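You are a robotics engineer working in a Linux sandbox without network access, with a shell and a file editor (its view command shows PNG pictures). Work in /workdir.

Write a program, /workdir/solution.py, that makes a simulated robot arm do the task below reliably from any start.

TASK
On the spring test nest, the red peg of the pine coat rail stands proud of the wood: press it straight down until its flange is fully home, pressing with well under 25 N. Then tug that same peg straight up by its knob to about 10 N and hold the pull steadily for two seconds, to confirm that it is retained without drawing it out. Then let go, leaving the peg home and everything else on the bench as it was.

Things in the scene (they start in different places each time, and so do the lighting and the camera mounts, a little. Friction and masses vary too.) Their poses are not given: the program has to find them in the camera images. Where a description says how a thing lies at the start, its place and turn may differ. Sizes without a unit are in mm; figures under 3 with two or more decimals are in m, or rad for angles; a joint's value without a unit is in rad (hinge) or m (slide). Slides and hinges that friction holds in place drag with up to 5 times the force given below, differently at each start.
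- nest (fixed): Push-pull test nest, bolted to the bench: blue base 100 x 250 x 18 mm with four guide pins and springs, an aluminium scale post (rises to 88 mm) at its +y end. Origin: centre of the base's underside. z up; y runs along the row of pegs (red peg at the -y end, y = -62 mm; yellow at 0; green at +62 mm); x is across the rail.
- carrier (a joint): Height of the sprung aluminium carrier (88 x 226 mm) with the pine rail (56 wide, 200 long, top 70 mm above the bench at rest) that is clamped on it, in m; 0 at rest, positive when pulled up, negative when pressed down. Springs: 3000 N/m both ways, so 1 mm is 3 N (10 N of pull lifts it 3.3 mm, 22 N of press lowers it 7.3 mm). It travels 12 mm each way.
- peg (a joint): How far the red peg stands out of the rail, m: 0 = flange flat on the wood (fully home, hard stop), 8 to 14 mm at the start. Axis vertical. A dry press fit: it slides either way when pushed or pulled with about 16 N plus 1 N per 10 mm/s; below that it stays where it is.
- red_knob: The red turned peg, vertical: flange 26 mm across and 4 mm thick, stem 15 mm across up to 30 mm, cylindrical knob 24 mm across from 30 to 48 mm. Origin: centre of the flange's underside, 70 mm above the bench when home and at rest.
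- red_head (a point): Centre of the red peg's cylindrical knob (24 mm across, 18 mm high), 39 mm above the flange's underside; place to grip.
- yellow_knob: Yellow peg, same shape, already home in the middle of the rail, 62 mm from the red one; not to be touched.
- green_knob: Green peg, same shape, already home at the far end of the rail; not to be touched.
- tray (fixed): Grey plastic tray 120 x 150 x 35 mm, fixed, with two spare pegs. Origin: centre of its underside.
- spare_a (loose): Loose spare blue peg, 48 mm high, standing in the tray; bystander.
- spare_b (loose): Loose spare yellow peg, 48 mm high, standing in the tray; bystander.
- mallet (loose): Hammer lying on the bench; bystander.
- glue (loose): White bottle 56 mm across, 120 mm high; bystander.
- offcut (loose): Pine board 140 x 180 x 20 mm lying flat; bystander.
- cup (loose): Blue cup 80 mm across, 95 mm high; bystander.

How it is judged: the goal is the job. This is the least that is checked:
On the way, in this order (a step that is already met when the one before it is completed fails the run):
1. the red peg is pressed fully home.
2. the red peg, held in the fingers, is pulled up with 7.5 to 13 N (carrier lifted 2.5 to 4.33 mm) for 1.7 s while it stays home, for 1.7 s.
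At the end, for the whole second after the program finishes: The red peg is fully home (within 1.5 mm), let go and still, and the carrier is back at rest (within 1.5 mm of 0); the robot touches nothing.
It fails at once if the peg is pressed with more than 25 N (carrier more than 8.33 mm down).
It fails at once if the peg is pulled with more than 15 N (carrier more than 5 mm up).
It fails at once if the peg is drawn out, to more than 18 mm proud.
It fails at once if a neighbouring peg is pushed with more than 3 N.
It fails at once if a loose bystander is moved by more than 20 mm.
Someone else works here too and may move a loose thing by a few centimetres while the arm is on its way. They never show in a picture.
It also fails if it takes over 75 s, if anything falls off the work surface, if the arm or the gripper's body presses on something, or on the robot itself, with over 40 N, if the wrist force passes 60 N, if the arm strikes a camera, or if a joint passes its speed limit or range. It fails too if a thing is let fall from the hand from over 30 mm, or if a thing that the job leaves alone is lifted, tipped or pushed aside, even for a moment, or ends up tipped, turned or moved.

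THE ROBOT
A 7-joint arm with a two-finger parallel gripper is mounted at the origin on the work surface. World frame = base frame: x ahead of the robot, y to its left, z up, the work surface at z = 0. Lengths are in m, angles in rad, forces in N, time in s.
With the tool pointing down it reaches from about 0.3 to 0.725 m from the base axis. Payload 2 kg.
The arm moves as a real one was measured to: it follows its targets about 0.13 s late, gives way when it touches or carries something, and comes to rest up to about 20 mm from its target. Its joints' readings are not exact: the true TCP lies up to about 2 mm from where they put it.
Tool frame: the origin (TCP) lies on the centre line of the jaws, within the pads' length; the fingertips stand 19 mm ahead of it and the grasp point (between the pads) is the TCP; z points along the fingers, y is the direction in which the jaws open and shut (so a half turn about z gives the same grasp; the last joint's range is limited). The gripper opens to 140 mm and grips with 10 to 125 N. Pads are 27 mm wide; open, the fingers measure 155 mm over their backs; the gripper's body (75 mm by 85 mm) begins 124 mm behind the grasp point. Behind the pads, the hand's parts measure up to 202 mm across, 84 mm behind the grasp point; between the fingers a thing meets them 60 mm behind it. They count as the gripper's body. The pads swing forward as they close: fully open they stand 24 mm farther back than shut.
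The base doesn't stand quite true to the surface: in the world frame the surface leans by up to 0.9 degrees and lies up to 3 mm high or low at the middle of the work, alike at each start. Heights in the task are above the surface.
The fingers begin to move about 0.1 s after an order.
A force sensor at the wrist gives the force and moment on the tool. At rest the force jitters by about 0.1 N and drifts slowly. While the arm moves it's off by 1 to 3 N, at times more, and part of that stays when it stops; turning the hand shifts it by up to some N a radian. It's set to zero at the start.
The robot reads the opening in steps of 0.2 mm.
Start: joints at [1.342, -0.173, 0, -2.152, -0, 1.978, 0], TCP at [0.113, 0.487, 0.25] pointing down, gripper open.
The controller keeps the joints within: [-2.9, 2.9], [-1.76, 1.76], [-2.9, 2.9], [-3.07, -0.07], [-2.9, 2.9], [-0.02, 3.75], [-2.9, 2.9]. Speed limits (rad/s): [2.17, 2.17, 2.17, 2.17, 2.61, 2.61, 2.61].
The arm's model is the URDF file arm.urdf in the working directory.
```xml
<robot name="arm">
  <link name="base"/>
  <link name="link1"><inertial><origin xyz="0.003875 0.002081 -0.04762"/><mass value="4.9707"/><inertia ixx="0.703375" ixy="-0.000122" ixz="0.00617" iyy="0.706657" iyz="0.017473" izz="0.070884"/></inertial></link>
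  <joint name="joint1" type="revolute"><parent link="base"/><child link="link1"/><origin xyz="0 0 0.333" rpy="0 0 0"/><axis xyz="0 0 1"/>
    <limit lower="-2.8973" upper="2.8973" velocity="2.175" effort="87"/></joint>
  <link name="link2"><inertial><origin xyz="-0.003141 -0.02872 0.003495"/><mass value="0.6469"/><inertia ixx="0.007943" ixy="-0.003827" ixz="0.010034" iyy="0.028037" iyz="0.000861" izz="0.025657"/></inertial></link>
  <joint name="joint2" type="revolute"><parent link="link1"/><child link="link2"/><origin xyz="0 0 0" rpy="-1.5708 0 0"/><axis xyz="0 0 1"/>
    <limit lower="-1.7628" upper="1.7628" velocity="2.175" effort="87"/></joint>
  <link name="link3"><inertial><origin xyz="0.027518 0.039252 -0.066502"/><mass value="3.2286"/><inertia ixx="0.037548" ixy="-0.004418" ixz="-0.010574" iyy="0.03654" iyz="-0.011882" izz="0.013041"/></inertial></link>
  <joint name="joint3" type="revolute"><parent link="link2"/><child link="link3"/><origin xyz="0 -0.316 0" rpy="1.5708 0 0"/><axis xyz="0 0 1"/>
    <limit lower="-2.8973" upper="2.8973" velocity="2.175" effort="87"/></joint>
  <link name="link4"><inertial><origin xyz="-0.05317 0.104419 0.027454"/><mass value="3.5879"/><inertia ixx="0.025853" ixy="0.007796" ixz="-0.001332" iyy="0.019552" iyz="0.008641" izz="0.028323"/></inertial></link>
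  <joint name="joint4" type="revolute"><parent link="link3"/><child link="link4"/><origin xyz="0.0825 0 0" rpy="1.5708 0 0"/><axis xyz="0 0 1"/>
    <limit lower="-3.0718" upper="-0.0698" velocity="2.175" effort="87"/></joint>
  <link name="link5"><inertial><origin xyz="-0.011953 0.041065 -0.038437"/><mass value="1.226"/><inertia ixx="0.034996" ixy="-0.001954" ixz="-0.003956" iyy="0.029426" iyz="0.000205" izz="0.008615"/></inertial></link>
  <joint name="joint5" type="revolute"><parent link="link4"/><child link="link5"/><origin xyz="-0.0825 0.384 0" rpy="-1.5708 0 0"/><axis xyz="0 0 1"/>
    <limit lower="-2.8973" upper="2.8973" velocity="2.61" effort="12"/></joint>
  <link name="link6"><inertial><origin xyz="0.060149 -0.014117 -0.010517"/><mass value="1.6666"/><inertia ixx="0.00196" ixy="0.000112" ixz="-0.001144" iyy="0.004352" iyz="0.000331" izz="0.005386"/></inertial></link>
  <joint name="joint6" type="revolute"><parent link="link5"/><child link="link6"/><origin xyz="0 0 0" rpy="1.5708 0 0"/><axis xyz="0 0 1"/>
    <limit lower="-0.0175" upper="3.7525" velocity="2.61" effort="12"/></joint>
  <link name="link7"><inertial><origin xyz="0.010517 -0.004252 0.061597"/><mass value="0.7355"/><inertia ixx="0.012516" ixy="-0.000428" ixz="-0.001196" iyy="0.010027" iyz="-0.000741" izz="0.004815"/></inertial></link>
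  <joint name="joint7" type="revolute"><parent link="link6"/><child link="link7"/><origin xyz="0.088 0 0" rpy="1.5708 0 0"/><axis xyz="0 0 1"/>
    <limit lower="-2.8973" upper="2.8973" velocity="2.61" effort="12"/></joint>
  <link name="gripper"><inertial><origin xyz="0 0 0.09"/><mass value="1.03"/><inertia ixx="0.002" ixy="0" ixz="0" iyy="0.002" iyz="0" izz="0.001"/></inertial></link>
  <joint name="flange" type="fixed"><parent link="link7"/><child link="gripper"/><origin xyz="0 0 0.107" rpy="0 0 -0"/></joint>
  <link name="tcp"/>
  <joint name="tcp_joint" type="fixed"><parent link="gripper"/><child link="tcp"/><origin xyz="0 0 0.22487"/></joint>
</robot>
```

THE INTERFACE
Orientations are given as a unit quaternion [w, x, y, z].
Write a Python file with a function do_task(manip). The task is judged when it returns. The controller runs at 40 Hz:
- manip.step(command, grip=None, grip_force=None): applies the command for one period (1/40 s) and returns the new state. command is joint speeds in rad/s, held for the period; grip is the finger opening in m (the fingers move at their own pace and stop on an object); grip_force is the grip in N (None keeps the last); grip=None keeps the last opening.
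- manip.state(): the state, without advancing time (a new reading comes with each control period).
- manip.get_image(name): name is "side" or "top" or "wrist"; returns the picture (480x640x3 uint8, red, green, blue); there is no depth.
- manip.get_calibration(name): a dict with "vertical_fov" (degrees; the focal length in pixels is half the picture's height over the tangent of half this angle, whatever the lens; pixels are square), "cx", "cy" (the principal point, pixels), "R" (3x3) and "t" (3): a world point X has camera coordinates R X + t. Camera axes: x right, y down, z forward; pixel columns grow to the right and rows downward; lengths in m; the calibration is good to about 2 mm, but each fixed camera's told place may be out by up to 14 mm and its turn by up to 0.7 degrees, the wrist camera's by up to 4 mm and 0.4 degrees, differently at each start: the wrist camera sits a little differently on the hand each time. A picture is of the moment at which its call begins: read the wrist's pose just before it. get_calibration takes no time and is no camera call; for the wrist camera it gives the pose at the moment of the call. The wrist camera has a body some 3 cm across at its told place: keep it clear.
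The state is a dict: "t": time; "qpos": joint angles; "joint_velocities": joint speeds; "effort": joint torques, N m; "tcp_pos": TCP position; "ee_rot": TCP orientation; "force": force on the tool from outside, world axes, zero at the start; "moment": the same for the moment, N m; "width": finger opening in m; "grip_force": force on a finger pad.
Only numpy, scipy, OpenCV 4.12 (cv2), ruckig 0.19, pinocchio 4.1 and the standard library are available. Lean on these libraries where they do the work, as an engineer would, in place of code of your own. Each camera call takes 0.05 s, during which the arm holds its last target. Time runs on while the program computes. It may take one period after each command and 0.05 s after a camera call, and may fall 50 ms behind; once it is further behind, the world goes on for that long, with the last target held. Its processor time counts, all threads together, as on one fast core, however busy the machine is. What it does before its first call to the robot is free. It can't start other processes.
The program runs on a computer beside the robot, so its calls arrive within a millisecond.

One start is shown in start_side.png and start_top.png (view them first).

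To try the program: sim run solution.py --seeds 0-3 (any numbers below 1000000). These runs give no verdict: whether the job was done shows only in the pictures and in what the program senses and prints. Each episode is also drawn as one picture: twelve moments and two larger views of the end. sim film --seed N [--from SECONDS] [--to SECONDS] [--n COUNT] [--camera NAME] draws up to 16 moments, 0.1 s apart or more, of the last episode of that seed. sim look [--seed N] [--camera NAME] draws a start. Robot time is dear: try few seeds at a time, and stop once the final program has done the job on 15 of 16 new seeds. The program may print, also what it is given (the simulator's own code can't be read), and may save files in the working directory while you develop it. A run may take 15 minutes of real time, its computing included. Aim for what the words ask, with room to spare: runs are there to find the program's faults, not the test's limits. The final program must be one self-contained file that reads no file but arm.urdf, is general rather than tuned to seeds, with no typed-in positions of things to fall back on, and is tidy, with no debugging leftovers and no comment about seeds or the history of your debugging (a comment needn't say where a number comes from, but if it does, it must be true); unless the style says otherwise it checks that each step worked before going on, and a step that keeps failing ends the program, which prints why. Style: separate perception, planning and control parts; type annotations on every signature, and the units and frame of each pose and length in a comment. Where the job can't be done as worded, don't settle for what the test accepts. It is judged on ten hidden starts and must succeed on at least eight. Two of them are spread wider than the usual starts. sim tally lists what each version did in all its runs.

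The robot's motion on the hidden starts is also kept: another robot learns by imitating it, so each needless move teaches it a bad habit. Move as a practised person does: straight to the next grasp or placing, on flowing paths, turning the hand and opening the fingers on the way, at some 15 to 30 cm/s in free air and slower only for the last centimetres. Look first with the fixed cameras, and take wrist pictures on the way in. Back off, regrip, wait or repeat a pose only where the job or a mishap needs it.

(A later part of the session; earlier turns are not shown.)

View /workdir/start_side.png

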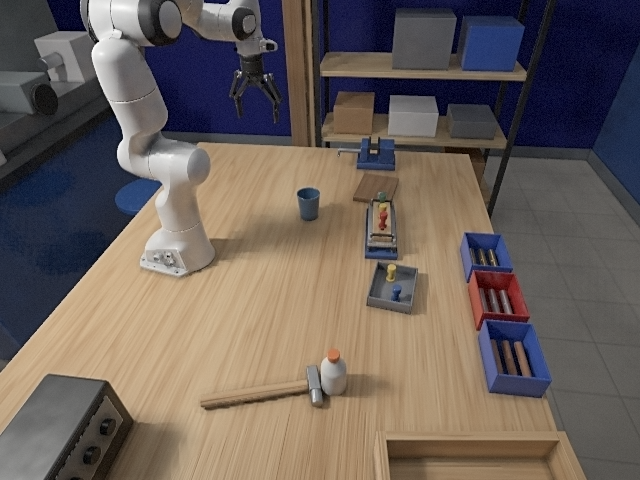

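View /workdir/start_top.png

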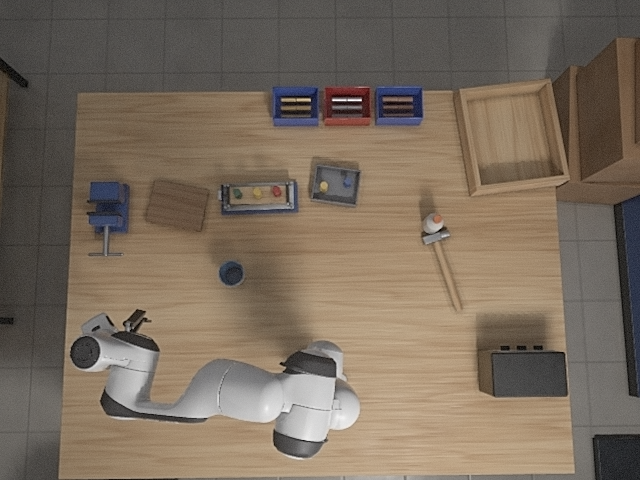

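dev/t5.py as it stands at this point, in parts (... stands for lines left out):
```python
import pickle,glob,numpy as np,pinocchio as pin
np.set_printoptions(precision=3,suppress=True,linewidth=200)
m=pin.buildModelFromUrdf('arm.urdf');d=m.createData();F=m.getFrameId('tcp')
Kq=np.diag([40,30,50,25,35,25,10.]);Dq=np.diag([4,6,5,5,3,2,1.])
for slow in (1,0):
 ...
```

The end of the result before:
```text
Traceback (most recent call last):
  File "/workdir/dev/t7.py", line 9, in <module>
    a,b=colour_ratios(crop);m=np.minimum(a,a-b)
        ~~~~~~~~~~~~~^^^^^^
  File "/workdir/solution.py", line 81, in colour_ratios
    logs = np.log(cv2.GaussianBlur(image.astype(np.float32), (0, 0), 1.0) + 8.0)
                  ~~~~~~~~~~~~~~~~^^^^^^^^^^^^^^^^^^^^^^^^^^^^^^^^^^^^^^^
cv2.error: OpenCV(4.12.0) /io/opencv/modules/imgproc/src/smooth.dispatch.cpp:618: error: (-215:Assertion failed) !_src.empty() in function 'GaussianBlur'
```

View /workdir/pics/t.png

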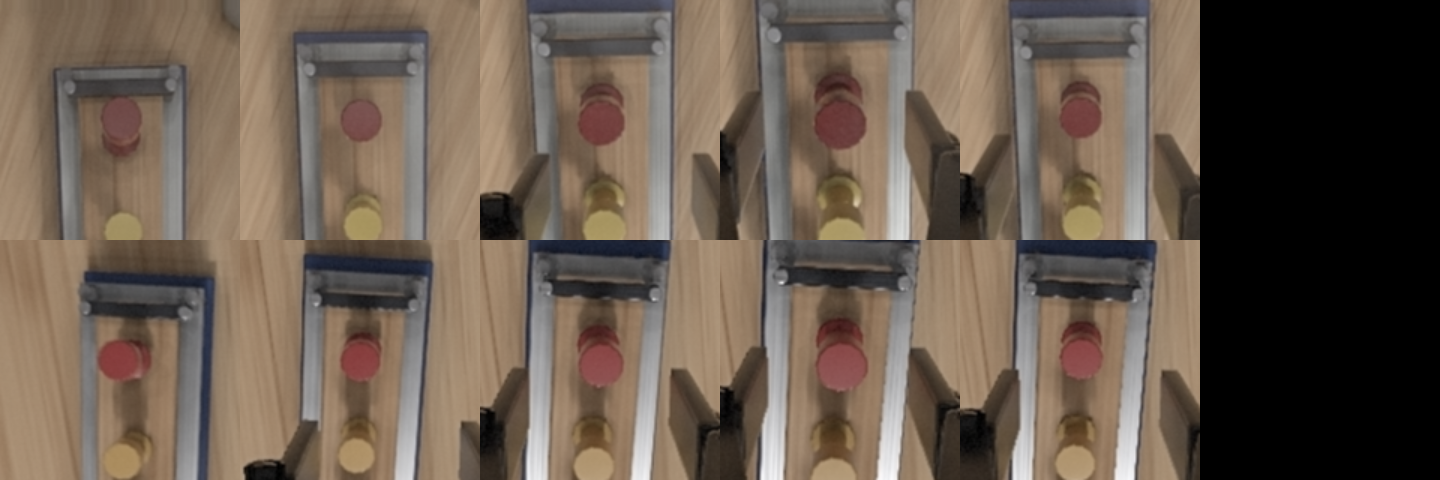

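```bash
cd /workdir; sed -i 's/crop=im\[.*\]$/crop=cv2.getRectSubPix(im,(160,160),(int(u[0]),int(u[1])))/' dev/t7.py; python dev/t7.py
```

View /workdir/pics/t.png

```text
874 658 990.2222222222222 0.33234262 -0.030810833
590 475 684.0 0.3517208 -0.02802968
1014 772 1184.7777777777778 0.51467943 -0.021282196
1368 1114 1670.7777777777778 0.5071392 -0.014766455
876 766 870.5555555555555 0.7132349 -0.0341928
765 674 778.1111111111111 0.68387985 -0.031113625
1087 962 1122.2222222222222 0.58749914 -0.022624254
1445 1288 1513.4444444444443 0.53275347 -0.016397715
0 [ 1.121 51.937  1.827  0.903  0.359  0.84   0.52   0.346  1.087 -0.     0.884  0.397 -1.243  0.712  0.079] 0.487741422984481
0.0125 [ 1.051 46.928  1.714  0.837  0.3    0.754  0.541  0.334  1.096 -0.     0.862  0.36  -1.228  0.695  0.061] 0.46503048865737
0.025 [ 0.981 41.92   1.6    0.772  0.241  0.669  0.563  0.323  1.106 -0.     0.841  0.324 -1.214  0.677  0.044] 0.4488435841316906
0.0375 [ 0.91  36.862  1.481  0.713  0.19   0.587  0.584  0.319  1.114 -0.     0.82   0.288 -1.2    0.662  0.028] 0.4390476522288006
0.05 [ 0.839 31.805  1.363  0.653  0.139  0.506  0.605  0.315  1.123 -0.     0.799  0.252 -1.186  0.647  0.012] 0.43509437813014445
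0.075 [ 0.694 21.62   1.12   0.55   0.054  0.35   0.645  0.322  1.14  -0.     0.759  0.181 -1.16   0.622 -0.017] 0.43959752052216877
```

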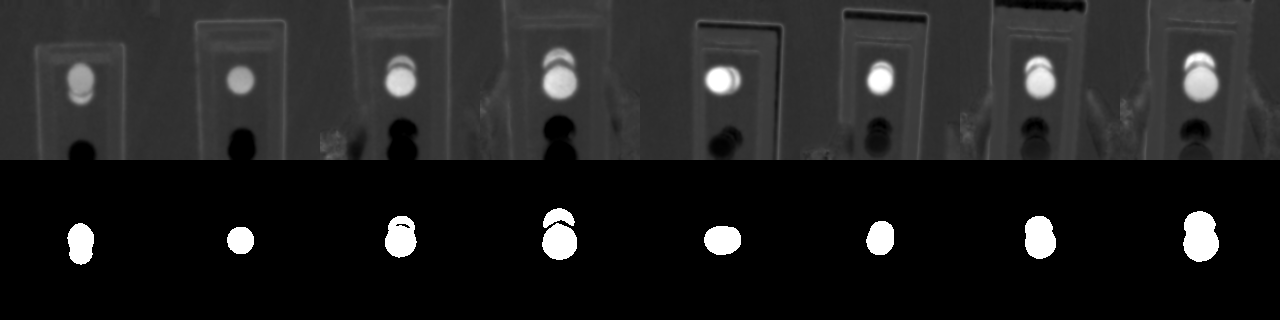

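```bash
cd /workdir; sed -i "s/getFrameId('tcp')/getFrameId('gripper')/" dev/t7.py dev/t5.py; python dev/t7.py | tail -6; python dev/t5.py
```

```text
0 [ 1.221 42.676  1.21   1.201  0.236  1.255  1.239  0.657  0.868 -0.     0.522  0.417 -1.261  0.64  -0.001] 0.2160764890120353
0.0125 [ 1.153 37.808  1.177  1.113  0.185  1.164  1.257  0.643  0.871 -0.     0.506  0.37  -1.252  0.624 -0.012] 0.19395992232378023
0.025 [ 1.084 32.94   1.144  1.025  0.135  1.073  1.274  0.629  0.874 -0.     0.491  0.323 -1.244  0.607 -0.024] 0.18414249294216095
0.0375 [ 1.015 28.036  1.1    0.944  0.092  0.986  1.29   0.624  0.876 -0.     0.475  0.277 -1.235  0.593 -0.034] 0.18436948554932667
0.05 [ 0.945 23.132  1.056  0.864  0.049  0.899  1.306  0.618  0.879 -0.     0.459  0.232 -1.226  0.578 -0.045] 0.19564393312731315
0.075 [ 0.802 13.272  0.948  0.724 -0.023  0.728  1.337  0.622  0.884 -0.     0.427  0.144 -1.209  0.554 -0.064] 0.23172749572038817
1 0 [  1.028 389.575  10.769   1.19   49.342   0.766  -0.209  -0.058  -0.167   0.123  -0.02    0.044  -0.12 ] [0.105 0.079 0.086 0.059 0.029 0.039 0.028]
1 1 [  0.995 406.614  14.563   0.958  42.78    1.94   -0.268  -0.004  -0.194   0.075  -0.007   0.031  -0.079] [0.075 0.065 0.061 0.036 0.028 0.029 0.026]
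1 2 [  0.958 415.021  18.225   0.748  29.776   3.242  -0.329   0.025  -0.221   0.042   0.007   0.018  -0.041] [0.056 0.088 0.043 0.056 0.029 0.033 0.027]
1 3 [  0.923 417.268  21.554   0.567  12.926   4.584  -0.386   0.034  -0.246   0.022   0.018   0.007  -0.006] [0.051 0.123 0.036 0.087 0.029 0.044 0.031]
0 0 [  0.772 406.366  17.564   0.947  49.318   1.935  -0.277  -0.055  -0.187   0.042   0.006  -0.012  -0.053] [0.265 0.21  0.176 0.139 0.031 0.072 0.047]
0 1 [  0.951 419.408  17.943   1.037  40.05    1.611  -0.244   0.022  -0.258   0.045   0.008   0.015  -0.045] [0.163 0.13  0.13  0.053 0.03  0.037 0.033]
0 2 [  1.038 421.     18.748   0.974  29.067   1.319  -0.262   0.042  -0.292   0.058   0.012   0.033  -0.047] [0.09  0.141 0.091 0.104 0.033 0.058 0.053]
0 3 [  1.019 415.267  20.057   0.792  17.681   1.027  -0.327   0.012  -0.287   0.074   0.017   0.037  -0.055] [0.109 0.242 0.081 0.187 0.036 0.083 0.084]
```

```bash
cd /workdir; cat > dev/edit.py <<'E'
s=open('solution.py').read()
def rep(a,b):
    global s
    assert s.count(a)==1,a
    s=s.replace(a,b)
def between(a,b,new):
    global s
    i=s.index(a);j=s.index(b,i) if b else len(s)
    s=s[:i]+new+s[j:]
rep('''KNOB_DIAMETER = 0.024  # m
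''','')
rep('''CARRIER_STIFFNESS = 3000.0  # N/m
''','''PEG_DAMPING = 100.0  # N per m/s of sliding
CARRIER_STIFFNESS = 3000.0  # N/m

# How the job is done.
OPEN, SHUT = 0.060, 0.0  # m between the fingers
GRIP_FORCE = 60.0  # N
KNOB_WIDTHS = (0.017, 0.028)  # m; gripped, the 24 mm knob reads a few mm narrower
PRESS_FORCES = (20.0, 22.5)  # N; the second only if the first does not seat the peg
PULL_FORCE = 10.0  # N
PULL_TIME = 2.1  # s
PICTURE_MARKS = (0.22, 0.17, 0.12, 0.05)  # m of path still to go at each wrist picture
''')
rep('''        mask = np.minimum(red_green, red_green - green_blue) > 0.15
        _, _, stats, centroids = cv2.connectedComponentsWithStats(mask.astype(np.uint8))
''','''        mask = (np.minimum(red_green, red_green - green_blue) > 0.13).astype(np.uint8)
        # Drop colour fringes, then bridge the highlight between knob and flange.
        mask = cv2.morphologyEx(mask, cv2.MORPH_OPEN, np.ones((3, 3), np.uint8))
        mask = cv2.morphologyEx(mask, cv2.MORPH_CLOSE, np.ones((7, 7), np.uint8))
        _, _, stats, centroids = cv2.connectedComponentsWithStats(mask)
''')
rep('0.75 < stats','0.65 < stats')
between('class Motion:','def grasp_yaw','''def rest_to_rest(travel: list[float], speed: float, acceleration: float, braking: float) -> ruckig.Trajectory:
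    """A jerk-limited profile from zero to travel (m per axis); limits in m/s and m/s^2."""
    axes = len(travel)
    limits = ruckig.InputParameter(axes)
    limits.target_position = travel
    limits.max_velocity, limits.max_jerk = [speed] * axes, [3.0] * axes
    limits.max_acceleration, limits.min_acceleration = [acceleration] * axes, [-braking] * axes
    profile = ruckig.Trajectory(axes)
    ruckig.Ruckig(axes).calculate(limits, profile)
    return profile


def travelled(profile: ruckig.Trajectory, time: float) -> Array:
    """How far (m per axis) a profile has come, time (s) after its start."""
    return np.array(profile.at_time(min(max(time, 0.0), profile.duration))[0])


class Motion:
    """A smooth run along a path, turning on the way; its goal can be moved while it runs."""

    SPEED = 0.28  # m/s

    def __init__(self, points: Array, yaws: tuple[float, float], braking: float) -> None:
        """points: the path (m, world); yaws: first and last (rad); braking in m/s^2."""
        self._points, self._yaws = points, yaws
        self._arc = np.append(0.0, np.cumsum(np.linalg.norm(np.diff(points, axis=0), axis=1)))  # m
        self._profile = rest_to_rest([self._arc[-1]], self.SPEED, 0.6, braking)
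        self._shifts: list[tuple[float, ruckig.Trajectory]] = []  # start (s), shift (m, world)
        self.goal: Array = points[-1]  # m, world
        self.duration: float = self._profile.duration  # s

    def move_goal(self, goal: Array, time: float) -> None:
        """From time (s) on, glide over to a path that ends at goal (m, world)."""
        shift = rest_to_rest((goal - self.goal).tolist(), 0.1, 0.4, 0.4)
        self._shifts.append((time, shift))
        self.goal, self.duration = goal, max(self.duration, time + shift.duration)

    def remaining(self, time: float) -> float:
        """Path length (m) still to go, time (s) after the start."""
        return self._arc[-1] - travelled(self._profile, time)[0]

    def pose(self, time: float) -> Pose:
        """The pose (world), time (s) after the start."""
        done = travelled(self._profile, time)[0]  # m
        position = np.array([np.interp(done, self._arc, axis) for axis in self._points.T])
        position += sum(travelled(shift, time - start) for start, shift in self._shifts)
        share = min(done / (0.85 * self._arc[-1]), 1.0)
        return Pose(position, self._yaws[0] + (self._yaws[1] - self._yaws[0]) * share ** 2 * (3 - 2 * share))


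''')
between('    above = rail.head + 0.13','    curve =','''    entry = rail.head + 0.06 * UP  # m, world: the path is vertical from here on
    above = np.append(entry[:2], max(start.position[2], entry[2]))  # m, world: corner of the bend
    middle = (start.position + above) / 2  # m, world
    clearance = min(0.42, np.linalg.norm(above[:2]))  # m from the base axis
    middle[:2] *= max(1.0, clearance / np.linalg.norm(middle[:2]))
    bend = above + (middle - above) * 0.16 / max(np.linalg.norm(middle - above), 0.2)  # m, world
''')
rep("start.position + 0.08 * UP]), (start.yaw, start.yaw), braking=0.5)","start.position + 0.10 * UP]), (start.yaw, start.yaw), braking=0.5)")
between('    LAG = 0.14','    def __init__(self, manip','''    MAX_SPEED = 1.9  # rad/s
    MOVING_JOINTS = [0, 1, 3, 4, 5, 6]  # the third joint stays put, keeping the elbow up
    # Approximate model of the servo: springs and dampers at the joints (N m per rad and
    # per rad/s) and at the flange (N per m and per m/s; N m per rad and per rad/s).
    JOINT_STIFFNESS = np.diag([40.0, 30.0, 50.0, 25.0, 35.0, 25.0, 10.0])
    JOINT_DAMPING = np.diag([4.0, 6.0, 5.0, 5.0, 3.0, 2.0, 1.0])
    FLANGE_STIFFNESS = np.diag([400.0] * 3 + [15.0] * 3)
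    FLANGE_DAMPING = np.diag([33.0] * 3 + [1.2] * 3)
    FRICTION = np.array([1.0, 1.25, 0.6, 0.85, 0.3, 0.48, 0.3])  # N m
    LEAD = DT + 0.03  # s from a command until its target takes effect
    SPAN = 0.05  # s, half the interval over which a motion is differentiated
    TRIM_RATE = 2.5  # 1/s, integral action against sag and what the model misses
    MAX_TRIM = 0.05  # rad
    SPRING = 500.0  # N/m, between the TCP and its anchor in force control
    ADMITTANCE = 0.007  # m/s of anchor speed per N of force error
    MAX_ANCHOR_SPEED = 0.055  # m/s

''')
rep('''        self._manip = manip
''','''        self._flange = self._model.getFrameId("gripper")
        self._manip = manip
''')
rep('''        return float(np.linalg.norm(self._jacobian(self._joints)[:3] @ self.state["joint_velocities"]))''',
'''        jacobian = self._jacobian(self._joints, self._tcp)
        return float(np.linalg.norm(jacobian[:3] @ self.state["joint_velocities"]))''')
between('    def track(','    def exert','''    def track(self, motion: Motion, time: float, opening: float, pause: float = 0.0) -> None:
        """One period of position control, time (s) into a motion; opening is in m.

        pause (s) says how long the target will stand still afterwards, as for a picture.
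        """
        error = self._solve(motion.pose(time)) - self._manip.state()["qpos"]  # rad
        self._trim = np.clip(self._trim + self.TRIM_RATE * DT * error, -self.MAX_TRIM, self.MAX_TRIM)
        before, joints, after = (self._solve(motion.pose(time + self.LEAD + pause / 2 + offset))
                                 for offset in (-self.SPAN, 0.0, self.SPAN))
        velocity = (after - before) / (2 * self.SPAN)  # rad/s
        acceleration = (after - 2 * joints + before) / self.SPAN ** 2  # rad/s^2
        jacobian = self._jacobian(joints, self._flange)
        torque = (pin.crba(self._model, self._data, joints) @ acceleration
                  + (self.JOINT_DAMPING + jacobian.T @ self.FLANGE_DAMPING @ jacobian) @ velocity
                  + self.FRICTION * np.tanh(velocity / 0.02))
        self._send(joints, torque, opening)
        self._anchor = self.position

''')
between('        jacobian = self._jacobian(joints)\n','        target = np.clip','''        pull = self.SPRING * (self._anchor - self.position)  # N, world
        self._send(joints, self._jacobian(joints, self._tcp)[:3].T @ pull, opening)

    def _send(self, joints: Array, torque: Array, opening: float) -> None:
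        """Aim the servo so that at joints (rad) it gives torque (N m); opening is in m."""
        jacobian = self._jacobian(joints, self._flange)
        stiffness = self.JOINT_STIFFNESS + jacobian.T @ self.FLANGE_STIFFNESS @ jacobian  # N m/rad
        target = joints + self._trim + np.linalg.solve(stiffness, torque)  # rad
''')
between('    def _jacobian','    def _solve','''    def _jacobian(self, joints: Array, frame: int) -> Array:
        """A frame's Jacobian (world axes) at joints (rad)."""
        return pin.computeFrameJacobian(self._model, self._data, joints, frame, pin.LOCAL_WORLD_ALIGNED)

''')
rep('''            jacobian = self._jacobian(joints)[:, self.MOVING_JOINTS]
            joints[self.MOVING_JOINTS] += np.linalg.solve(jacobian.T @ jacobian + 1e-4 * np.eye(6), jacobian.T @ error)
''','''            jacobian = self._jacobian(joints, self._tcp)[:, self.MOVING_JOINTS]
            damped = jacobian.T @ jacobian + 1e-4 * np.eye(6)
            joints[self.MOVING_JOINTS] += np.linalg.solve(damped, jacobian.T @ error)
''')
between('OPEN, SHUT = 0.060, 0.0  # m between the fingers\nGRIP_FORCE = 70','def locate_rail','')
between('    tracker, correction =','def grip_knob','''    tracker = KnobTracker(rail.head)
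    marks = deque(PICTURE_MARKS)
    began = arm.time + Arm.LEAD + Arm.SPAN  # s
    resting = 0  # periods
    while resting < 5:
        time = arm.time - began
        if marks and motion.remaining(time) < marks[0]:
            marks.popleft()
            arm.track(motion, time, OPEN, pause=PICTURE_TIME)
            arm.zero_force()
            tracker.update(take_view(manip, "wrist"))
            motion.move_goal(tracker.head, arm.time - began + Arm.LEAD)
            rail.head = tracker.head
            if len(marks) <= 1 and not tracker.sightings:
                raise TaskError("the wrist camera does not find the red knob")
            continue
        arm.track(motion, time, OPEN)
        if not marks and np.linalg.norm(arm.force()) > 10.0:
            raise TaskError("the fingers met something on the way down")
        miss = np.linalg.norm(arm.position - motion.goal)  # m
        resting = resting + 1 if miss < 0.004 and arm.speed < 0.01 else 0
        if time > motion.duration + 3.0:
            raise TaskError(f"the hand does not settle; it is {miss * 1e3:.1f} mm from the knob")
    print(f"At the knob, seen in {tracker.sightings} wrist pictures.")


''')
rep('''DT = 1 / 40  # s, control period
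''','''DT = 1 / 40  # s, control period
PICTURE_TIME = 0.05  # s that a camera call takes
''')
rep('''if abs(arm.state["width"] - KNOB_DIAMETER) > 0.004:''','''if not KNOB_WIDTHS[0] < arm.state["width"] < KNOB_WIDTHS[1]:''')
rep("while gripping < 6:","while gripping < 4:")
between('def press_home','def proof_pull','''def press_home(arm: Arm) -> None:
    """Press until the peg has slid in and stands still under clearly more than its drag."""
    proud = rest_height(arm)  # m, world
    drags: list[float] = []  # N, dry friction felt while the peg slides
    for force in PRESS_FORCES:
        heights: deque[float] = deque(maxlen=10)  # m, world
        deadline = arm.time + 8.0
        stalled = False
        while not stalled and arm.time < deadline:
            arm.exert(-force, SHUT)
            check_grip(arm)
            slid, load = proud - rest_height(arm), arm.force(6)[2]  # m, N
            if 0.002 < slid < 0.006:
                drags.append(load - PEG_DAMPING * arm.speed)
            heights.append(arm.position[2])
            stalled = len(heights) == heights.maxlen and np.ptp(heights) < 0.0004 and load > force - 0.8
        if stalled and slid > LEAST_PROUD - 0.0015 and load > np.median(drags) + 1.5:
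            print(f"Peg home: it slid {slid * 1e3:.1f} mm against {np.median(drags):.1f} N "
                  f"and stopped under {load:.1f} N.")
            return
    raise TaskError(f"the peg is not home under {load:.1f} N; it slid {slid * 1e3:.1f} mm")


''')
rep("abs(pull - PULL_FORCE) < 1.2","abs(pull - PULL_FORCE) < 1.0")
rep("rest_height(arm) - home > 0.004","rest_height(arm) - home > 0.003")
between('def let_go',None,'''def unload(arm: Arm) -> None:
    """Ease the load off the peg, so that the carrier does not spring when it is let go."""
    deadline = arm.time + 4.0
    while abs(arm.force()[2]) > 1.2 and arm.time < deadline:
        arm.exert(0.0, SHUT)


def let_go(arm: Arm) -> None:
    """Open the fingers and lift clear of the pegs."""
    motion = plan_retreat(Pose(arm.position, arm.yaw))
    deadline = arm.time + 2.0
    while arm.state["width"] < KNOB_WIDTHS[1]:
        arm.exert(0.0, OPEN)
        if arm.time > deadline:
            raise TaskError("the fingers do not open")
    began = arm.time + Arm.LEAD  # s
    while (time := arm.time - began) < motion.duration + 0.1:
        arm.track(motion, time, OPEN)


def take_knob(manip: Any, arm: Arm, rail: Rail) -> None:
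    """Reach for the knob and grip it; after a mishap, lift clear and try again."""
    for _ in range(3):
        try:
            reach_knob(manip, arm, rail)
            grip_knob(arm)
            return
        except TaskError as error:
            print(f"Backing off: {error}.")
            let_go(arm)
    raise TaskError("three tries at gripping the knob failed")


def do_task(manip: Any) -> None:
    """Do the job, or stop and say which step did not work."""
    arm = Arm(manip)
    try:
        take_knob(manip, arm, locate_rail(manip))
        try:
            press_home(arm)
            proof_pull(arm)
        finally:
            unload(arm)
            let_go(arm)
    except TaskError as error:
        print(f"Stopped: {error}.")
''')
open('solution.py','w').write(s)
E
python dev/edit.py && python dev/t6.py | head -8 && python - <<'E'
import sys;sys.path.insert(0,'/workdir')
from solution import *
m=pin.buildModelFromUrdf('arm.urdf');d=m.createData();M=pin.crba(m,d,np.ones(7));print(np.abs(M-M.T).max())
mo=plan_retreat(Pose(np.zeros(3),0));mo.move_goal(mo.goal,0.1);print(mo.pose(.5),mo.duration)
E
bash dev/run.sh 3-4; python dev/show.py 2 5
```

```text
1 [598.2  46.6 119.7]
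2 [598.1  46.8 120.1]
3 [597.8  47.  121.3]
4 [597.9  47.1 121.3]
0.0 [113. 487. 250.] 1.34 0.768
0.3 [122.8 478.5 250. ] 1.34 0.755
0.6 [169.5 437.9 250. ] 1.35 0.693
0.9 [232.8 382.9 250. ] 1.36 0.609
0.0
Pose(position=array([0.        , 0.        , 0.04582064]), yaw=np.float64(0.0)) 1.0590869770279767
seed 3: ran (14.47 s)
  peaks (forces smoothed over 0.04 s; joint_speed as a share of its limit): {'wrist_N': 20.3, 'joint_speed': 0.39}
  printed:
    head [ 477.7 -156.8  120. ] [ 1.7 11.2 -0. ]
    head [ 477.7 -156.6  120.4] [-0.   0.2  0.5]
    head [ 477.8 -156.5  120.5] [0.1 0.  0.1]
    head [ 477.9 -156.5  119.9] [ 0.1 -0.  -0.6]
    At the knob, seen in 4 wrist pictures.
    Peg home: it slid 12.5 mm against 15.4 N and stopped under 20.5 N.
    Peg retained: 9.1 to 10.1 N held for 2.1 s.
    data/r1799218087652468196.pkl
seed 4: ran (13.82 s)
  peaks (forces smoothed over 0.04 s; joint_speed as a share of its limit): {'wrist_N': 20.27, 'joint_speed': 0.31}
  printed:
    head [469.9  74.1 120.2] [13.9 -1.9  0.2]
    head [469.9  74.  120. ] [ 0.  -0.1 -0.2]
    head [469.8  73.9 119.9] [-0.1 -0.1 -0.1]
    head [469.9  73.9 119.5] [ 0.1 -0.  -0.4]
    At the knob, seen in 4 wrist pictures.
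    Peg home: it slid 14.1 mm against 15.5 N and stopped under 20.3 N.
    Peg retained: 9.0 to 10.1 N held for 2.1 s.
    data/r1799218087474090179.pkl
seed 3 drawn, picture: /workdir/pics/film_14_3.png
seed 4 drawn, picture: /workdir/pics/film_14_4.png
2 run
data/r1799218087474090179.pkl
1.73 reach [-122.8  157.9  129.0] v284 tilt [0.3 0.2] F [ 0.3 -0.6 -0.8] w60.0 g0 zr 128.7
1.85 reach [-102.9  128.9  129.7] v279 tilt [0.3 0.2] F [ 0.6  0.9 -0.1] w60.0 g0 zr 129.7
1.98 reach [-83.8 101.2 130.7] v262 tilt [0.4 0.2] F [0.5 0.4 0.4] w60.0 g0 zr 130.8
2.15 reach [-59.2  65.5 131.0] v229 tilt [0.2 0.1] F [-0.5  1.5  0.6] w60.0 g0 zr 131.2
2.33 reach [-36.4  33.7 125.0] v224 tilt [-0.3 -0.1] F [-0.8  0.7  1.0] w60.0 g0 zr 125.4
2.45 reach [-18.1  16.2 113.5] v219 tilt [-0.4 -0.1] F [ 0.7 -0.5  1.3] w60.0 g0 zr 113.9
2.62 reach [-2.6  1.6 87.6] v173 tilt [-0.4 -0.1] F [ 0.4 -0.4  0.6] w60.0 g0 zr 87.8
2.75 reach [ 1.0 -1.6 68.1] v153 tilt [-0.3 -0.0] F [ 0.2 -0.1  0.2] w60.0 g0 zr 68.2
2.88 reach [ 1.2 -1.6 50.6] v130 tilt [-0.2 -0.0] F [-0.1  0.5 -0.5] w60.0 g0 zr 50.5
3.05 reach [ 0.3 -1.7 31.4] v94 tilt [-0.1 -0.0] F [-0.3  0.4 -0.7] w60.0 g0 zr 31.1
3.17 reach [ 0.1 -1.7 20.9] v76 tilt [-0.0 -0.0] F [0.0 0.7 0.1] w60.0 g0 zr 20.9
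3.30 reach [-0.0 -1.7 12.7] v60 tilt [0.1 0.0] F [0.4 0.5 0.5] w60.0 g0 zr 12.8
3.42 reach [-0.1 -1.4  6.4] v44 tilt [0.1 0.0] F [ 0.9  0.0 -0.3] w60.0 g0 zr 6.3
3.55 reach [-0.0 -0.8  2.2] v26 tilt [0.1 0.0] F [ 0.0  0.5 -0.3] w60.0 g0 zr 2.1
3.67 reach [-0.0 -0.4  0.7] v4 tilt [0.0 0.0] F [ 0.1  0.6 -0.4] w60.0 g0 zr 0.5
3.80 grip_ [-0.0 -0.1  0.7] v1 tilt [0.0 0.0] F [-0.2  0.5 -0.1] w60.0 g0 zr 0.6
3.92 grip_ [-0.0 -0.1  0.7] v0 tilt [0.0 0.0] F [0.0 0.7 0.1] w44.0 g0 zr 0.7
4.05 grip_ [-0.0 -0.1  0.7] v0 tilt [0.0 0.0] F [0.6 0.0 1.0] w21.0 g63 zr 1.0
4.17 press [-0.0 -0.1  0.7] v0 tilt [0.0 0.0] F [0.1 0.2 1.0] w21.0 g63 zr 1.0
4.30 press [-0.2 -0.1  0.5] v3 tilt [-0.0 -0.0] F [1.4 0.3 1.2] w21.0 g63 zr 0.9
4.42 press [-0.3 -0.1 -0.0] v7 tilt [-0.1 -0.0] F [2.5 0.2 3.2] w21.0 g63 zr 1.0
4.55 press [-0.3 -0.1 -1.2] v10 tilt [-0.1 -0.0] F [1.3 0.2 6.2] w21.0 g63 zr 0.8
4.67 press [-0.3 -0.1 -2.3] v8 tilt [-0.2 -0.0] F [ 0.7 -0.0  9.3] w21.0 g63 zr 0.8
4.80 press [-0.3 -0.1 -3.2] v8 tilt [-0.2 -0.0] F [ 0.3 -0.5 12.1] w21.0 g64 zr 0.8
4.92 press [-0.4 -0.1 -4.3] v8 tilt [-0.3 -0.0] F [ 0.3 -0.4 15.2] w21.0 g64 zr 0.7
5.05 press [-0.4 -0.1 -5.2] v7 tilt [-0.3 -0.0] F [ 0.4 -0.2 16.2] w21.0 g64 zr 0.2
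5.17 press [-0.5 -0.2 -6.5] v12 tilt [-0.3 -0.0] F [ 0.5  0.3 16.9] w21.0 g64 zr -0.9
5.30 press [-0.5 -0.2 -8.3] v16 tilt [-0.3 -0.0] F [ 0.5  0.3 17.3] w21.0 g64 zr -2.5
5.42 press [ -0.5  -0.2 -10.3] v17 tilt [-0.3 -0.0] F [ 0.1  0.5 17.3] w21.0 g64 zr -4.6
5.55 press [ -0.5  -0.2 -12.5] v17 tilt [-0.3 -0.0] F [ 0.3  0.5 17.5] w21.0 g64 zr -6.6
5.67 press [ -0.4  -0.2 -14.7] v18 tilt [-0.3 -0.0] F [ 0.3  0.5 17.7] w21.0 g64 zr -8.8
5.80 press [ -0.4  -0.2 -16.9] v17 tilt [-0.3 -0.0] F [ 0.2  0.8 17.6] w21.0 g64 zr -11.0
5.92 press [ -0.4  -0.1 -19.0] v17 tilt [-0.3 -0.0] F [-0.1  0.8 17.8] w21.0 g64 zr -13.1
6.05 press [ -0.4  -0.1 -19.9] v0 tilt [-0.3 -0.0] F [-0.8  1.0 20.4] w21.0 g64 zr -13.1
6.17 press [ -0.4  -0.1 -19.9] v0 tilt [-0.3 -0.1] F [-0.8  1.1 20.3] w21.0 g64 zr -13.1
6.30 proof [ -0.4  -0.1 -19.9] v0 tilt [-0.3 -0.1] F [-0.6  1.0 20.3] w21.0 g64 zr -13.1
6.42 proof [ -0.4  -0.1 -19.9] v0 tilt [-0.3 -0.0] F [-1.2  1.0 20.1] w21.0 g64 zr -13.2
6.55 proof [ -0.1  -0.1 -19.5] v7 tilt [-0.3 -0.0] F [-2.9  0.7 19.1] w21.0 g64 zr -13.1
6.67 proof [ -0.1  -0.1 -18.7] v8 tilt [-0.2 -0.0] F [-2.5  0.8 16.9] w21.0 g64 zr -13.0
6.80 proof [ -0.2  -0.1 -17.6] v9 tilt [-0.2 -0.0] F [-1.3  1.3 13.8] w21.0 g64 zr -13.0
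6.92 proof [ -0.2  -0.1 -16.5] v8 tilt [-0.1 -0.0] F [-0.1  0.9 10.8] w21.0 g64 zr -12.9
7.05 proof [ -0.2  -0.1 -15.5] v8 tilt [-0.1 -0.0] F [-0.1  0.9  8.1] w21.0 g63 zr -12.8
7.17 proof [ -0.1  -0.1 -14.5] v8 tilt [-0.0 -0.0] F [0.2 0.8 5.0] w21.0 g63 zr -12.8
7.30 proof [ -0.1  -0.0 -13.4] v8 tilt [0.0 0.0] F [0.9 0.7 2.1] w21.0 g63 zr -12.7
7.42 proof [  0.0  -0.0 -12.4] v8 tilt [0.1 0.0] F [ 0.5  0.8 -0.9] w21.0 g62 zr -12.7
7.55 proof [  0.1   0.0 -11.4] v8 tilt [0.1 0.0] F [ 0.6  0.7 -3.7] w21.0 g62 zr -12.6
7.67 proof [  0.1   0.0 -10.4] v7 tilt [0.2 0.0] F [ 0.7  0.8 -6.5] w21.0 g62 zr -12.6
7.80 proof [ 0.2  0.0 -9.8] v3 tilt [0.2 0.0] F [ 0.8  0.8 -8.0] w21.0 g62 zr -12.5
7.92 proof [ 0.2  0.0 -9.6] v2 tilt [0.2 0.0] F [ 0.6  0.6 -8.9] w21.0 g62 zr -12.5
8.05 proof [ 0.3  0.0 -9.4] v1 tilt [0.2 0.0] F [ 0.6  0.6 -9.3] w21.0 g62 zr -12.5
8.18 proof [ 0.3  0.0 -9.3] v1 tilt [0.2 0.0] F [ 0.0  0.6 -9.6] w21.0 g62 zr -12.5
8.30 proof [ 0.3  0.0 -9.2] v1 tilt [0.2 0.0] F [ 0.4  0.8 -9.7] w21.0 g62 zr -12.5
8.43 proof [ 0.3  0.1 -9.2] v0 tilt [0.2 0.0] F [ 0.1  0.6 -9.8] w21.0 g62 zr -12.5
8.55 proof [ 0.3  0.0 -9.2] v0 tilt [0.2 0.0] F [ 0.4  0.6 -9.9] w21.0 g62 zr -12.5
8.68 proof [ 0.3  0.0 -9.2] v0 tilt [0.2 0.0] F [-0.0  0.6 -9.8] w21.0 g62 zr -12.4
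8.80 proof [ 0.3  0.1 -9.2] v0 tilt [0.2 0.0] F [ 0.4  0.6 -9.9] w21.0 g62 zr -12.5
8.93 proof [ 0.3  0.1 -9.1] v0 tilt [0.2 0.0] F [ 0.2  0.5 -9.9] w21.0 g62 zr -12.5
9.05 proof [ 0.3  0.1 -9.1] v0 tilt [0.2 0.0] F [-0.0  0.8 -9.9] w21.0 g62 zr -12.4
9.18 proof [ 0.3  0.1 -9.1] v0 tilt [0.2 0.0] F [  0.4   0.5 -10.0] w21.0 g62 zr -12.5
9.30 proof [ 0.3  0.1 -9.1] v0 tilt [0.2 0.0] F [  0.2   0.5 -10.0] w21.0 g62 zr -12.5
9.43 proof [ 0.3  0.1 -9.1] v0 tilt [0.2 0.0] F [ 0.4  0.6 -9.9] w21.0 g62 zr -12.4
9.55 proof [ 0.3  0.1 -9.1] v0 tilt [0.2 0.0] F [  0.5   0.4 -10.0] w21.0 g62 zr -12.4
9.68 proof [ 0.3  0.1 -9.1] v0 tilt [0.2 0.0] F [  0.3   0.6 -10.1] w21.0 g62 zr -12.5
9.80 proof [ 0.3  0.1 -9.1] v0 tilt [0.2 0.0] F [  0.2   0.6 -10.1] w21.0 g62 zr -12.5
9.93 proof [ 0.3  0.1 -9.1] v0 tilt [0.2 0.0] F [  0.4   0.7 -10.0] w21.0 g62 zr -12.4
10.05 proof [ 0.3  0.1 -9.1] v0 tilt [0.2 0.0] F [ 0.1  0.5 -9.9] w21.0 g62 zr -12.4
10.18 proof [ 0.3  0.0 -9.1] v1 tilt [0.2 0.0] F [  0.7   0.4 -10.0] w21.0 g62 zr -12.4
10.30 proof [ 0.2  0.0 -9.1] v0 tilt [0.1 0.0] F [  1.3   0.6 -10.2] w21.0 g62 zr -12.5
10.43 proof [ 0.0  0.0 -9.2] v2 tilt [0.1 0.0] F [  2.7   0.8 -10.0] w21.0 g62 zr -12.6
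10.55 proof [-0.1 -0.0 -9.8] v6 tilt [0.1 0.0] F [ 3.6  0.7 -8.0] w21.0 g62 zr -12.5
10.68 proof [ -0.0   0.0 -10.8] v9 tilt [0.0 0.0] F [ 2.4  0.4 -5.0] w21.0 g62 zr -12.5
10.80 proof [  0.0   0.0 -11.7] v5 tilt [0.0 0.0] F [ 1.1  0.1 -2.6] w21.0 g62 zr -12.6
10.93 proof [  0.0   0.0 -12.1] v2 tilt [0.0 0.0] F [ 0.7  0.3 -1.8] w21.0 g62 zr -12.7
11.05 proof [  0.0   0.0 -12.3] v2 tilt [-0.0 -0.0] F [ 0.4  0.4 -0.9] w21.0 g62 zr -12.6
11.18 let_g [  0.0   0.0 -12.5] v3 tilt [-0.0 -0.0] F [0.3 0.5 0.0] w25.1 g0 zr -12.5
11.30 let_g [ -0.0   0.0 -12.6] v0 tilt [-0.0 -0.0] F [-0.3  0.6  0.1] w55.9 g0 zr -12.5
11.43 let_g [  0.3   0.1 -10.9] v32 tilt [0.0 0.0] F [-0.2  0.6 -1.0] w60.0 g0 zr -11.2
11.55 let_g [ 1.0  0.2 -1.4] v107 tilt [0.0 0.0] F [ 0.1  0.8 -1.5] w60.0 g0 zr -1.9
11.68 let_g [ 1.3  0.2 17.1] v171 tilt [-0.0  0.0] F [ 0.7  0.3 -1.0] w60.0 g0 zr 16.8
11.80 let_g [ 0.8  0.1 40.6] v192 tilt [-0.1 -0.0] F [0.6 0.4 0.0] w60.0 g0 zr 40.6
11.93 let_g [-0.1  0.0 63.1] v166 tilt [-0.1 -0.0] F [-0.6  0.1  1.8] w60.0 g0 zr 63.7
12.05 let_g [-1.0 -0.1 79.4] v105 tilt [-0.1 -0.0] F [-0.2  0.0  1.0] w60.0 g0 zr 79.7
12.18 let_g [-1.3 -0.1 87.5] v39 tilt [-0.1 -0.0] F [-0.3  0.8  0.9] w60.0 g0 zr 87.8
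12.30 let_g [-1.0 -0.0 88.8] v0 tilt [-0.0 -0.0] F [ 0.2  0.5 -0.2] w60.0 g0 zr 88.7
12.43 let_g [-1.0 -0.0 88.8] v0 tilt [-0.0 -0.0] F [-0.2  0.8 -0.5] w60.0 g0 zr 88.6
data/r1799218087652468196.pkl
2.48 reach [-59.7 185.6 129.7] v278 tilt [-0.3 -0.0] F [-0.1 -0.1 -0.2] w60.0 g0 zr 129.6
2.60 reach [-50.4 152.1 129.9] v278 tilt [-0.3  0.0] F [-0.2  0.2 -1.1] w60.0 g0 zr 129.5
2.73 reach [-40.6 119.2 130.2] v269 tilt [-0.2  0.0] F [ 0.4  0.2 -0.3] w60.0 g0 zr 130.2
2.90 reach [-28.2  76.0 130.5] v252 tilt [-0.2  0.0] F [-0.6 -1.1 -0.8] w60.0 g0 zr 130.2
3.02 reach [-19.8  49.2 129.2] v215 tilt [-0.1  0.0] F [-0.5 -1.1  0.6] w60.0 g0 zr 129.4
3.20 reach [ -8.9  21.4 118.5] v164 tilt [-0.1  0.0] F [-0.2 -0.6  0.5] w60.0 g0 zr 118.7
3.38 reach [-1.9  5.1 95.3] v167 tilt [-0.1  0.0] F [-0.3 -0.8 -0.1] w60.0 g0 zr 95.3
3.50 reach [ 0.5 -0.3 76.5] v153 tilt [-0.0  0.0] F [-0.4 -0.8 -0.2] w60.0 g0 zr 76.4
3.62 reach [ 1.0 -1.1 58.6] v137 tilt [ 0.0 -0.0] F [-0.2 -0.4 -0.6] w60.0 g0 zr 58.4
3.80 reach [ 0.3 -0.8 37.4] v113 tilt [ 0.1 -0.0] F [ 0.1  0.6 -0.9] w60.0 g0 zr 37.2
3.92 reach [-0.2 -0.7 25.5] v89 tilt [ 0.0 -0.0] F [0.2 0.5 0.1] w60.0 g0 zr 25.6
4.05 reach [-0.3 -0.6 16.0] v68 tilt [ 0.1 -0.0] F [-0.6 -0.2 -0.0] w60.0 g0 zr 16.0
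4.17 reach [-0.3 -0.6  8.7] v52 tilt [ 0.1 -0.0] F [-0.1  0.2 -0.4] w60.0 g0 zr 8.5
4.30 reach [-0.3 -0.6  3.5] v34 tilt [ 0.1 -0.0] F [-0.2  0.1 -0.1] w60.0 g0 zr 3.5
4.42 reach [-0.1 -0.7  0.9] v12 tilt [ 0.0 -0.0] F [-0.4  0.0 -0.2] w60.0 g0 zr 0.8
4.55 grip_ [-0.1 -0.7  0.6] v0 tilt [ 0.0 -0.0] F [-0.7 -0.0 -0.2] w60.0 g0 zr 0.6
4.67 grip_ [-0.1 -0.7  0.6] v0 tilt [ 0.0 -0.0] F [-0.9  0.0 -0.2] w50.1 g0 zr 0.6
4.80 grip_ [ 0.2 -0.7  0.8] v13 tilt [ 0.0 -0.0] F [ 0.3  0.7 -1.7] w20.7 g62 zr 0.2
4.92 press [ 0.2 -0.6  0.8] v0 tilt [ 0.0 -0.0] F [-1.1 -0.1  1.1] w20.7 g62 zr 1.1
5.05 press [ 0.1 -0.5  0.6] v4 tilt [ 0.0 -0.0] F [ 0.5 -0.7  0.9] w20.7 g62 zr 1.0
5.17 press [-0.1 -0.4  0.1] v6 tilt [-0.0  0.0] F [ 1.6 -1.1  2.7] w20.7 g62 zr 1.0
5.30 press [-0.1 -0.5 -1.0] v10 tilt [-0.1  0.0] F [ 0.7 -0.5  5.5] w20.7 g63 zr 0.8
5.42 press [-0.0 -0.5 -2.1] v8 tilt [-0.1  0.0] F [-0.1 -0.0  8.8] w20.7 g63 zr 0.8
5.55 press [-0.1 -0.5 -3.1] v8 tilt [-0.2  0.0] F [-0.0 -0.2 11.3] w20.7 g63 zr 0.7
5.67 press [-0.1 -0.4 -4.1] v8 tilt [-0.2  0.1] F [-0.0 -0.1 14.5] w20.7 g64 zr 0.7
5.80 press [-0.1 -0.4 -5.1] v7 tilt [-0.2  0.1] F [-0.4  0.2 16.1] w20.7 g64 zr 0.3
5.92 press [-0.1 -0.4 -6.3] v12 tilt [-0.3  0.1] F [-0.7  0.5 16.5] w20.7 g64 zr -0.8
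6.05 press [-0.1 -0.4 -8.2] v16 tilt [-0.3  0.1] F [-0.4  0.5 17.3] w20.7 g64 zr -2.4
6.17 press [ -0.1  -0.4 -10.3] v17 tilt [-0.3  0.1] F [-0.4  0.2 17.4] w20.7 g64 zr -4.5
6.30 press [ -0.1  -0.4 -12.4] v18 tilt [-0.3  0.1] F [-0.5  0.0 17.5] w20.7 g64 zr -6.6
6.42 press [ -0.1  -0.3 -14.6] v17 tilt [-0.3  0.1] F [-0.4 -0.0 17.2] w20.7 g64 zr -8.9
6.55 press [ -0.1  -0.3 -16.8] v18 tilt [-0.3  0.1] F [-0.6  0.1 17.2] w20.7 g64 zr -11.1
6.67 press [ -0.1  -0.3 -18.2] v2 tilt [-0.3  0.1] F [-1.3  0.2 20.2] w20.7 g64 zr -11.4
6.80 press [ -0.1  -0.3 -18.2] v0 tilt [-0.3  0.1] F [-1.4 -0.1 20.3] w20.7 g64 zr -11.4
6.92 proof [ -0.1  -0.3 -18.2] v0 tilt [-0.3  0.1] F [-1.3  0.2 20.3] w20.7 g64 zr -11.4
7.05 proof [ -0.1  -0.3 -18.2] v0 tilt [-0.3  0.1] F [-1.5  0.4 20.5] w20.7 g64 zr -11.3
7.17 proof [  0.2  -0.4 -17.7] v7 tilt [-0.3  0.1] F [-3.6  0.5 19.0] w20.7 g64 zr -11.4
7.30 proof [  0.2  -0.4 -16.9] v7 tilt [-0.2  0.1] F [-3.0  0.4 16.5] w20.7 g64 zr -11.4
7.42 proof [  0.1  -0.4 -15.8] v9 tilt [-0.2  0.1] F [-2.1  0.0 13.5] w20.7 g64 zr -11.3
7.55 proof [  0.1  -0.4 -14.7] v8 tilt [-0.2  0.1] F [-1.2 -0.4 10.0] w20.7 g63 zr -11.4
7.67 proof [  0.1  -0.4 -13.7] v8 tilt [-0.1  0.0] F [-0.9 -0.6  7.6] w20.7 g63 zr -11.2
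7.80 proof [  0.2  -0.4 -12.7] v8 tilt [-0.1  0.0] F [-0.8 -1.2  4.5] w20.7 g63 zr -11.2
7.92 proof [  0.2  -0.4 -11.6] v8 tilt [-0.0  0.0] F [-0.7 -1.2  1.7] w20.7 g62 zr -11.0
8.05 proof [  0.3  -0.4 -10.6] v8 tilt [ 0.0 -0.0] F [-0.4 -1.2 -1.2] w20.7 g62 zr -11.0
8.18 proof [ 0.4 -0.4 -9.5] v8 tilt [ 0.1 -0.0] F [-0.5 -1.3 -4.4] w20.7 g62 zr -11.0
8.30 proof [ 0.4 -0.5 -8.6] v6 tilt [ 0.1 -0.0] F [-0.5 -0.8 -6.5] w20.7 g62 zr -10.8
8.43 proof [ 0.4 -0.5 -8.1] v3 tilt [ 0.1 -0.0] F [-0.1 -0.9 -8.0] w20.7 g62 zr -10.8
8.55 proof [ 0.4 -0.6 -7.8] v2 tilt [ 0.2 -0.1] F [-0.4 -0.7 -9.0] w20.7 g61 zr -10.8
8.68 proof [ 0.5 -0.6 -7.6] v1 tilt [ 0.2 -0.1] F [-0.4 -0.1 -9.5] w20.7 g61 zr -10.8
8.80 proof [ 0.5 -0.6 -7.5] v1 tilt [ 0.2 -0.1] F [-0.4 -0.0 -9.6] w20.7 g61 zr -10.7
8.93 proof [ 0.5 -0.6 -7.5] v0 tilt [ 0.2 -0.1] F [-0.4 -0.3 -9.9] w20.7 g61 zr -10.8
9.05 proof [ 0.5 -0.6 -7.4] v0 tilt [ 0.2 -0.1] F [ -0.6   0.1 -10.1] w20.7 g61 zr -10.8
9.18 proof [ 0.5 -0.6 -7.4] v0 tilt [ 0.2 -0.1] F [ -0.5   0.0 -10.0] w20.7 g61 zr -10.7
9.30 proof [ 0.5 -0.6 -7.4] v0 tilt [ 0.2 -0.1] F [-0.5  0.1 -9.9] w20.7 g61 zr -10.7
9.43 proof [ 0.5 -0.6 -7.4] v0 tilt [ 0.2 -0.1] F [ -0.6   0.0 -10.0] w20.7 g61 zr -10.7
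9.55 proof [ 0.5 -0.6 -7.4] v0 tilt [ 0.2 -0.1] F [ -0.7  -0.1 -10.0] w20.7 g61 zr -10.7
9.68 proof [ 0.5 -0.6 -7.3] v0 tilt [ 0.2 -0.1] F [ -0.4  -0.3 -10.2] w20.7 g61 zr -10.8
9.80 proof [ 0.5 -0.6 -7.3] v0 tilt [ 0.2 -0.1] F [ -0.5  -0.2 -10.2] w20.7 g61 zr -10.7
9.93 proof [ 0.5 -0.6 -7.3] v0 tilt [ 0.2 -0.1] F [ -0.4  -0.0 -10.2] w20.7 g61 zr -10.8
10.05 proof [ 0.5 -0.6 -7.3] v0 tilt [ 0.2 -0.1] F [ -0.6  -0.1 -10.3] w20.7 g61 zr -10.8
10.18 proof [ 0.5 -0.6 -7.3] v0 tilt [ 0.2 -0.1] F [ -0.5  -0.0 -10.1] w20.7 g61 zr -10.7
10.30 proof [ 0.5 -0.6 -7.3] v0 tilt [ 0.2 -0.1] F [ -0.6  -0.2 -10.1] w20.7 g61 zr -10.7
10.43 proof [ 0.5 -0.6 -7.3] v0 tilt [ 0.2 -0.1] F [ -0.5  -0.2 -10.1] w20.7 g61 zr -10.7
10.55 proof [ 0.5 -0.6 -7.3] v0 tilt [ 0.2 -0.1] F [ -0.6  -0.1 -10.2] w20.7 g61 zr -10.7
10.68 proof [ 0.5 -0.6 -7.3] v0 tilt [ 0.2 -0.1] F [ -0.5  -0.1 -10.1] w20.7 g61 zr -10.7
10.80 proof [ 0.5 -0.6 -7.3] v0 tilt [ 0.2 -0.1] F [ -0.5   0.1 -10.1] w20.7 g61 zr -10.7
10.93 proof [ 0.4 -0.6 -7.4] v1 tilt [ 0.2 -0.1] F [  0.1  -0.2 -10.2] w20.7 g61 zr -10.8
11.05 proof [ 0.3 -0.5 -7.4] v2 tilt [ 0.2 -0.1] F [ 1.0 -0.3 -9.8] w20.7 g61 zr -10.7
11.18 proof [ 0.1 -0.5 -7.9] v7 tilt [ 0.1 -0.0] F [ 2.9 -0.9 -8.9] w20.7 g61 zr -10.9
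11.30 proof [ 0.2 -0.5 -8.8] v9 tilt [ 0.1 -0.0] F [ 1.7 -0.6 -6.2] w20.7 g62 zr -10.9
11.43 proof [ 0.2 -0.5 -9.8] v7 tilt [ 0.0 -0.0] F [ 0.5 -0.1 -3.4] w20.7 g62 zr -11.0
11.55 proof [  0.2  -0.5 -10.3] v2 tilt [ 0.0 -0.0] F [ 0.1  0.0 -2.1] w20.7 g62 zr -11.0
11.68 proof [  0.3  -0.5 -10.5] v2 tilt [ 0.0 -0.0] F [-0.2  0.1 -1.4] w20.7 g62 zr -11.0
11.80 let_g [  0.3  -0.5 -10.7] v1 tilt [ 0.0 -0.0] F [-0.4  0.4 -0.9] w20.7 g62 zr -11.0
11.93 let_g [  0.2  -0.5 -10.9] v0 tilt [ 0.0 -0.0] F [-0.3  0.0 -0.2] w49.3 g0 zr -10.9
12.05 let_g [  0.4  -0.6 -10.0] v21 tilt [ 0.0 -0.0] F [-0.6 -0.1 -1.5] w60.0 g0 zr -10.5
12.18 let_g [ 1.0 -0.8 -2.2] v93 tilt [ 0.0 -0.0] F [-0.2  0.0 -1.0] w60.0 g0 zr -2.5
12.30 let_g [ 1.5 -0.9 14.8] v161 tilt [ 0.0 -0.0] F [-0.9  0.1 -0.5] w60.0 g0 zr 14.6
12.43 let_g [ 1.2 -0.8 37.6] v191 tilt [-0.0  0.0] F [-0.1 -0.1 -0.9] w60.0 g0 zr 37.3
12.55 let_g [ 0.3 -0.5 60.7] v174 tilt [-0.1  0.0] F [-0.3 -0.3  0.5] w60.0 g0 zr 60.9
12.68 let_g [-0.6 -0.3 78.4] v118 tilt [-0.1  0.0] F [-0.2  0.4  0.6] w60.0 g0 zr 78.6
12.80 let_g [-0.9 -0.1 88.1] v51 tilt [-0.1  0.0] F [-0.5  0.0  0.6] w60.0 g0 zr 88.3
12.93 let_g [-0.6 -0.2 90.4] v1 tilt [-0.0  0.0] F [-0.9  0.2 -0.8] w60.0 g0 zr 90.1
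13.05 let_g [-0.6 -0.2 90.4] v0 tilt [-0.0  0.0] F [-0.2  0.2 -0.3] w60.0 g0 zr 90.3
Traceback (most recent call last):
  File "/workdir/dev/t6.py", line 15, in <module>
    c=Correction();print(c.shift(1));c.aim(np.array([.02,0,.01]),1.);print(c.shift(.9),c.shift(1.3)*1e3,c.shift(3)*1e3)
      ^^^^^^^^^^
NameError: name 'Correction' is not defined
```

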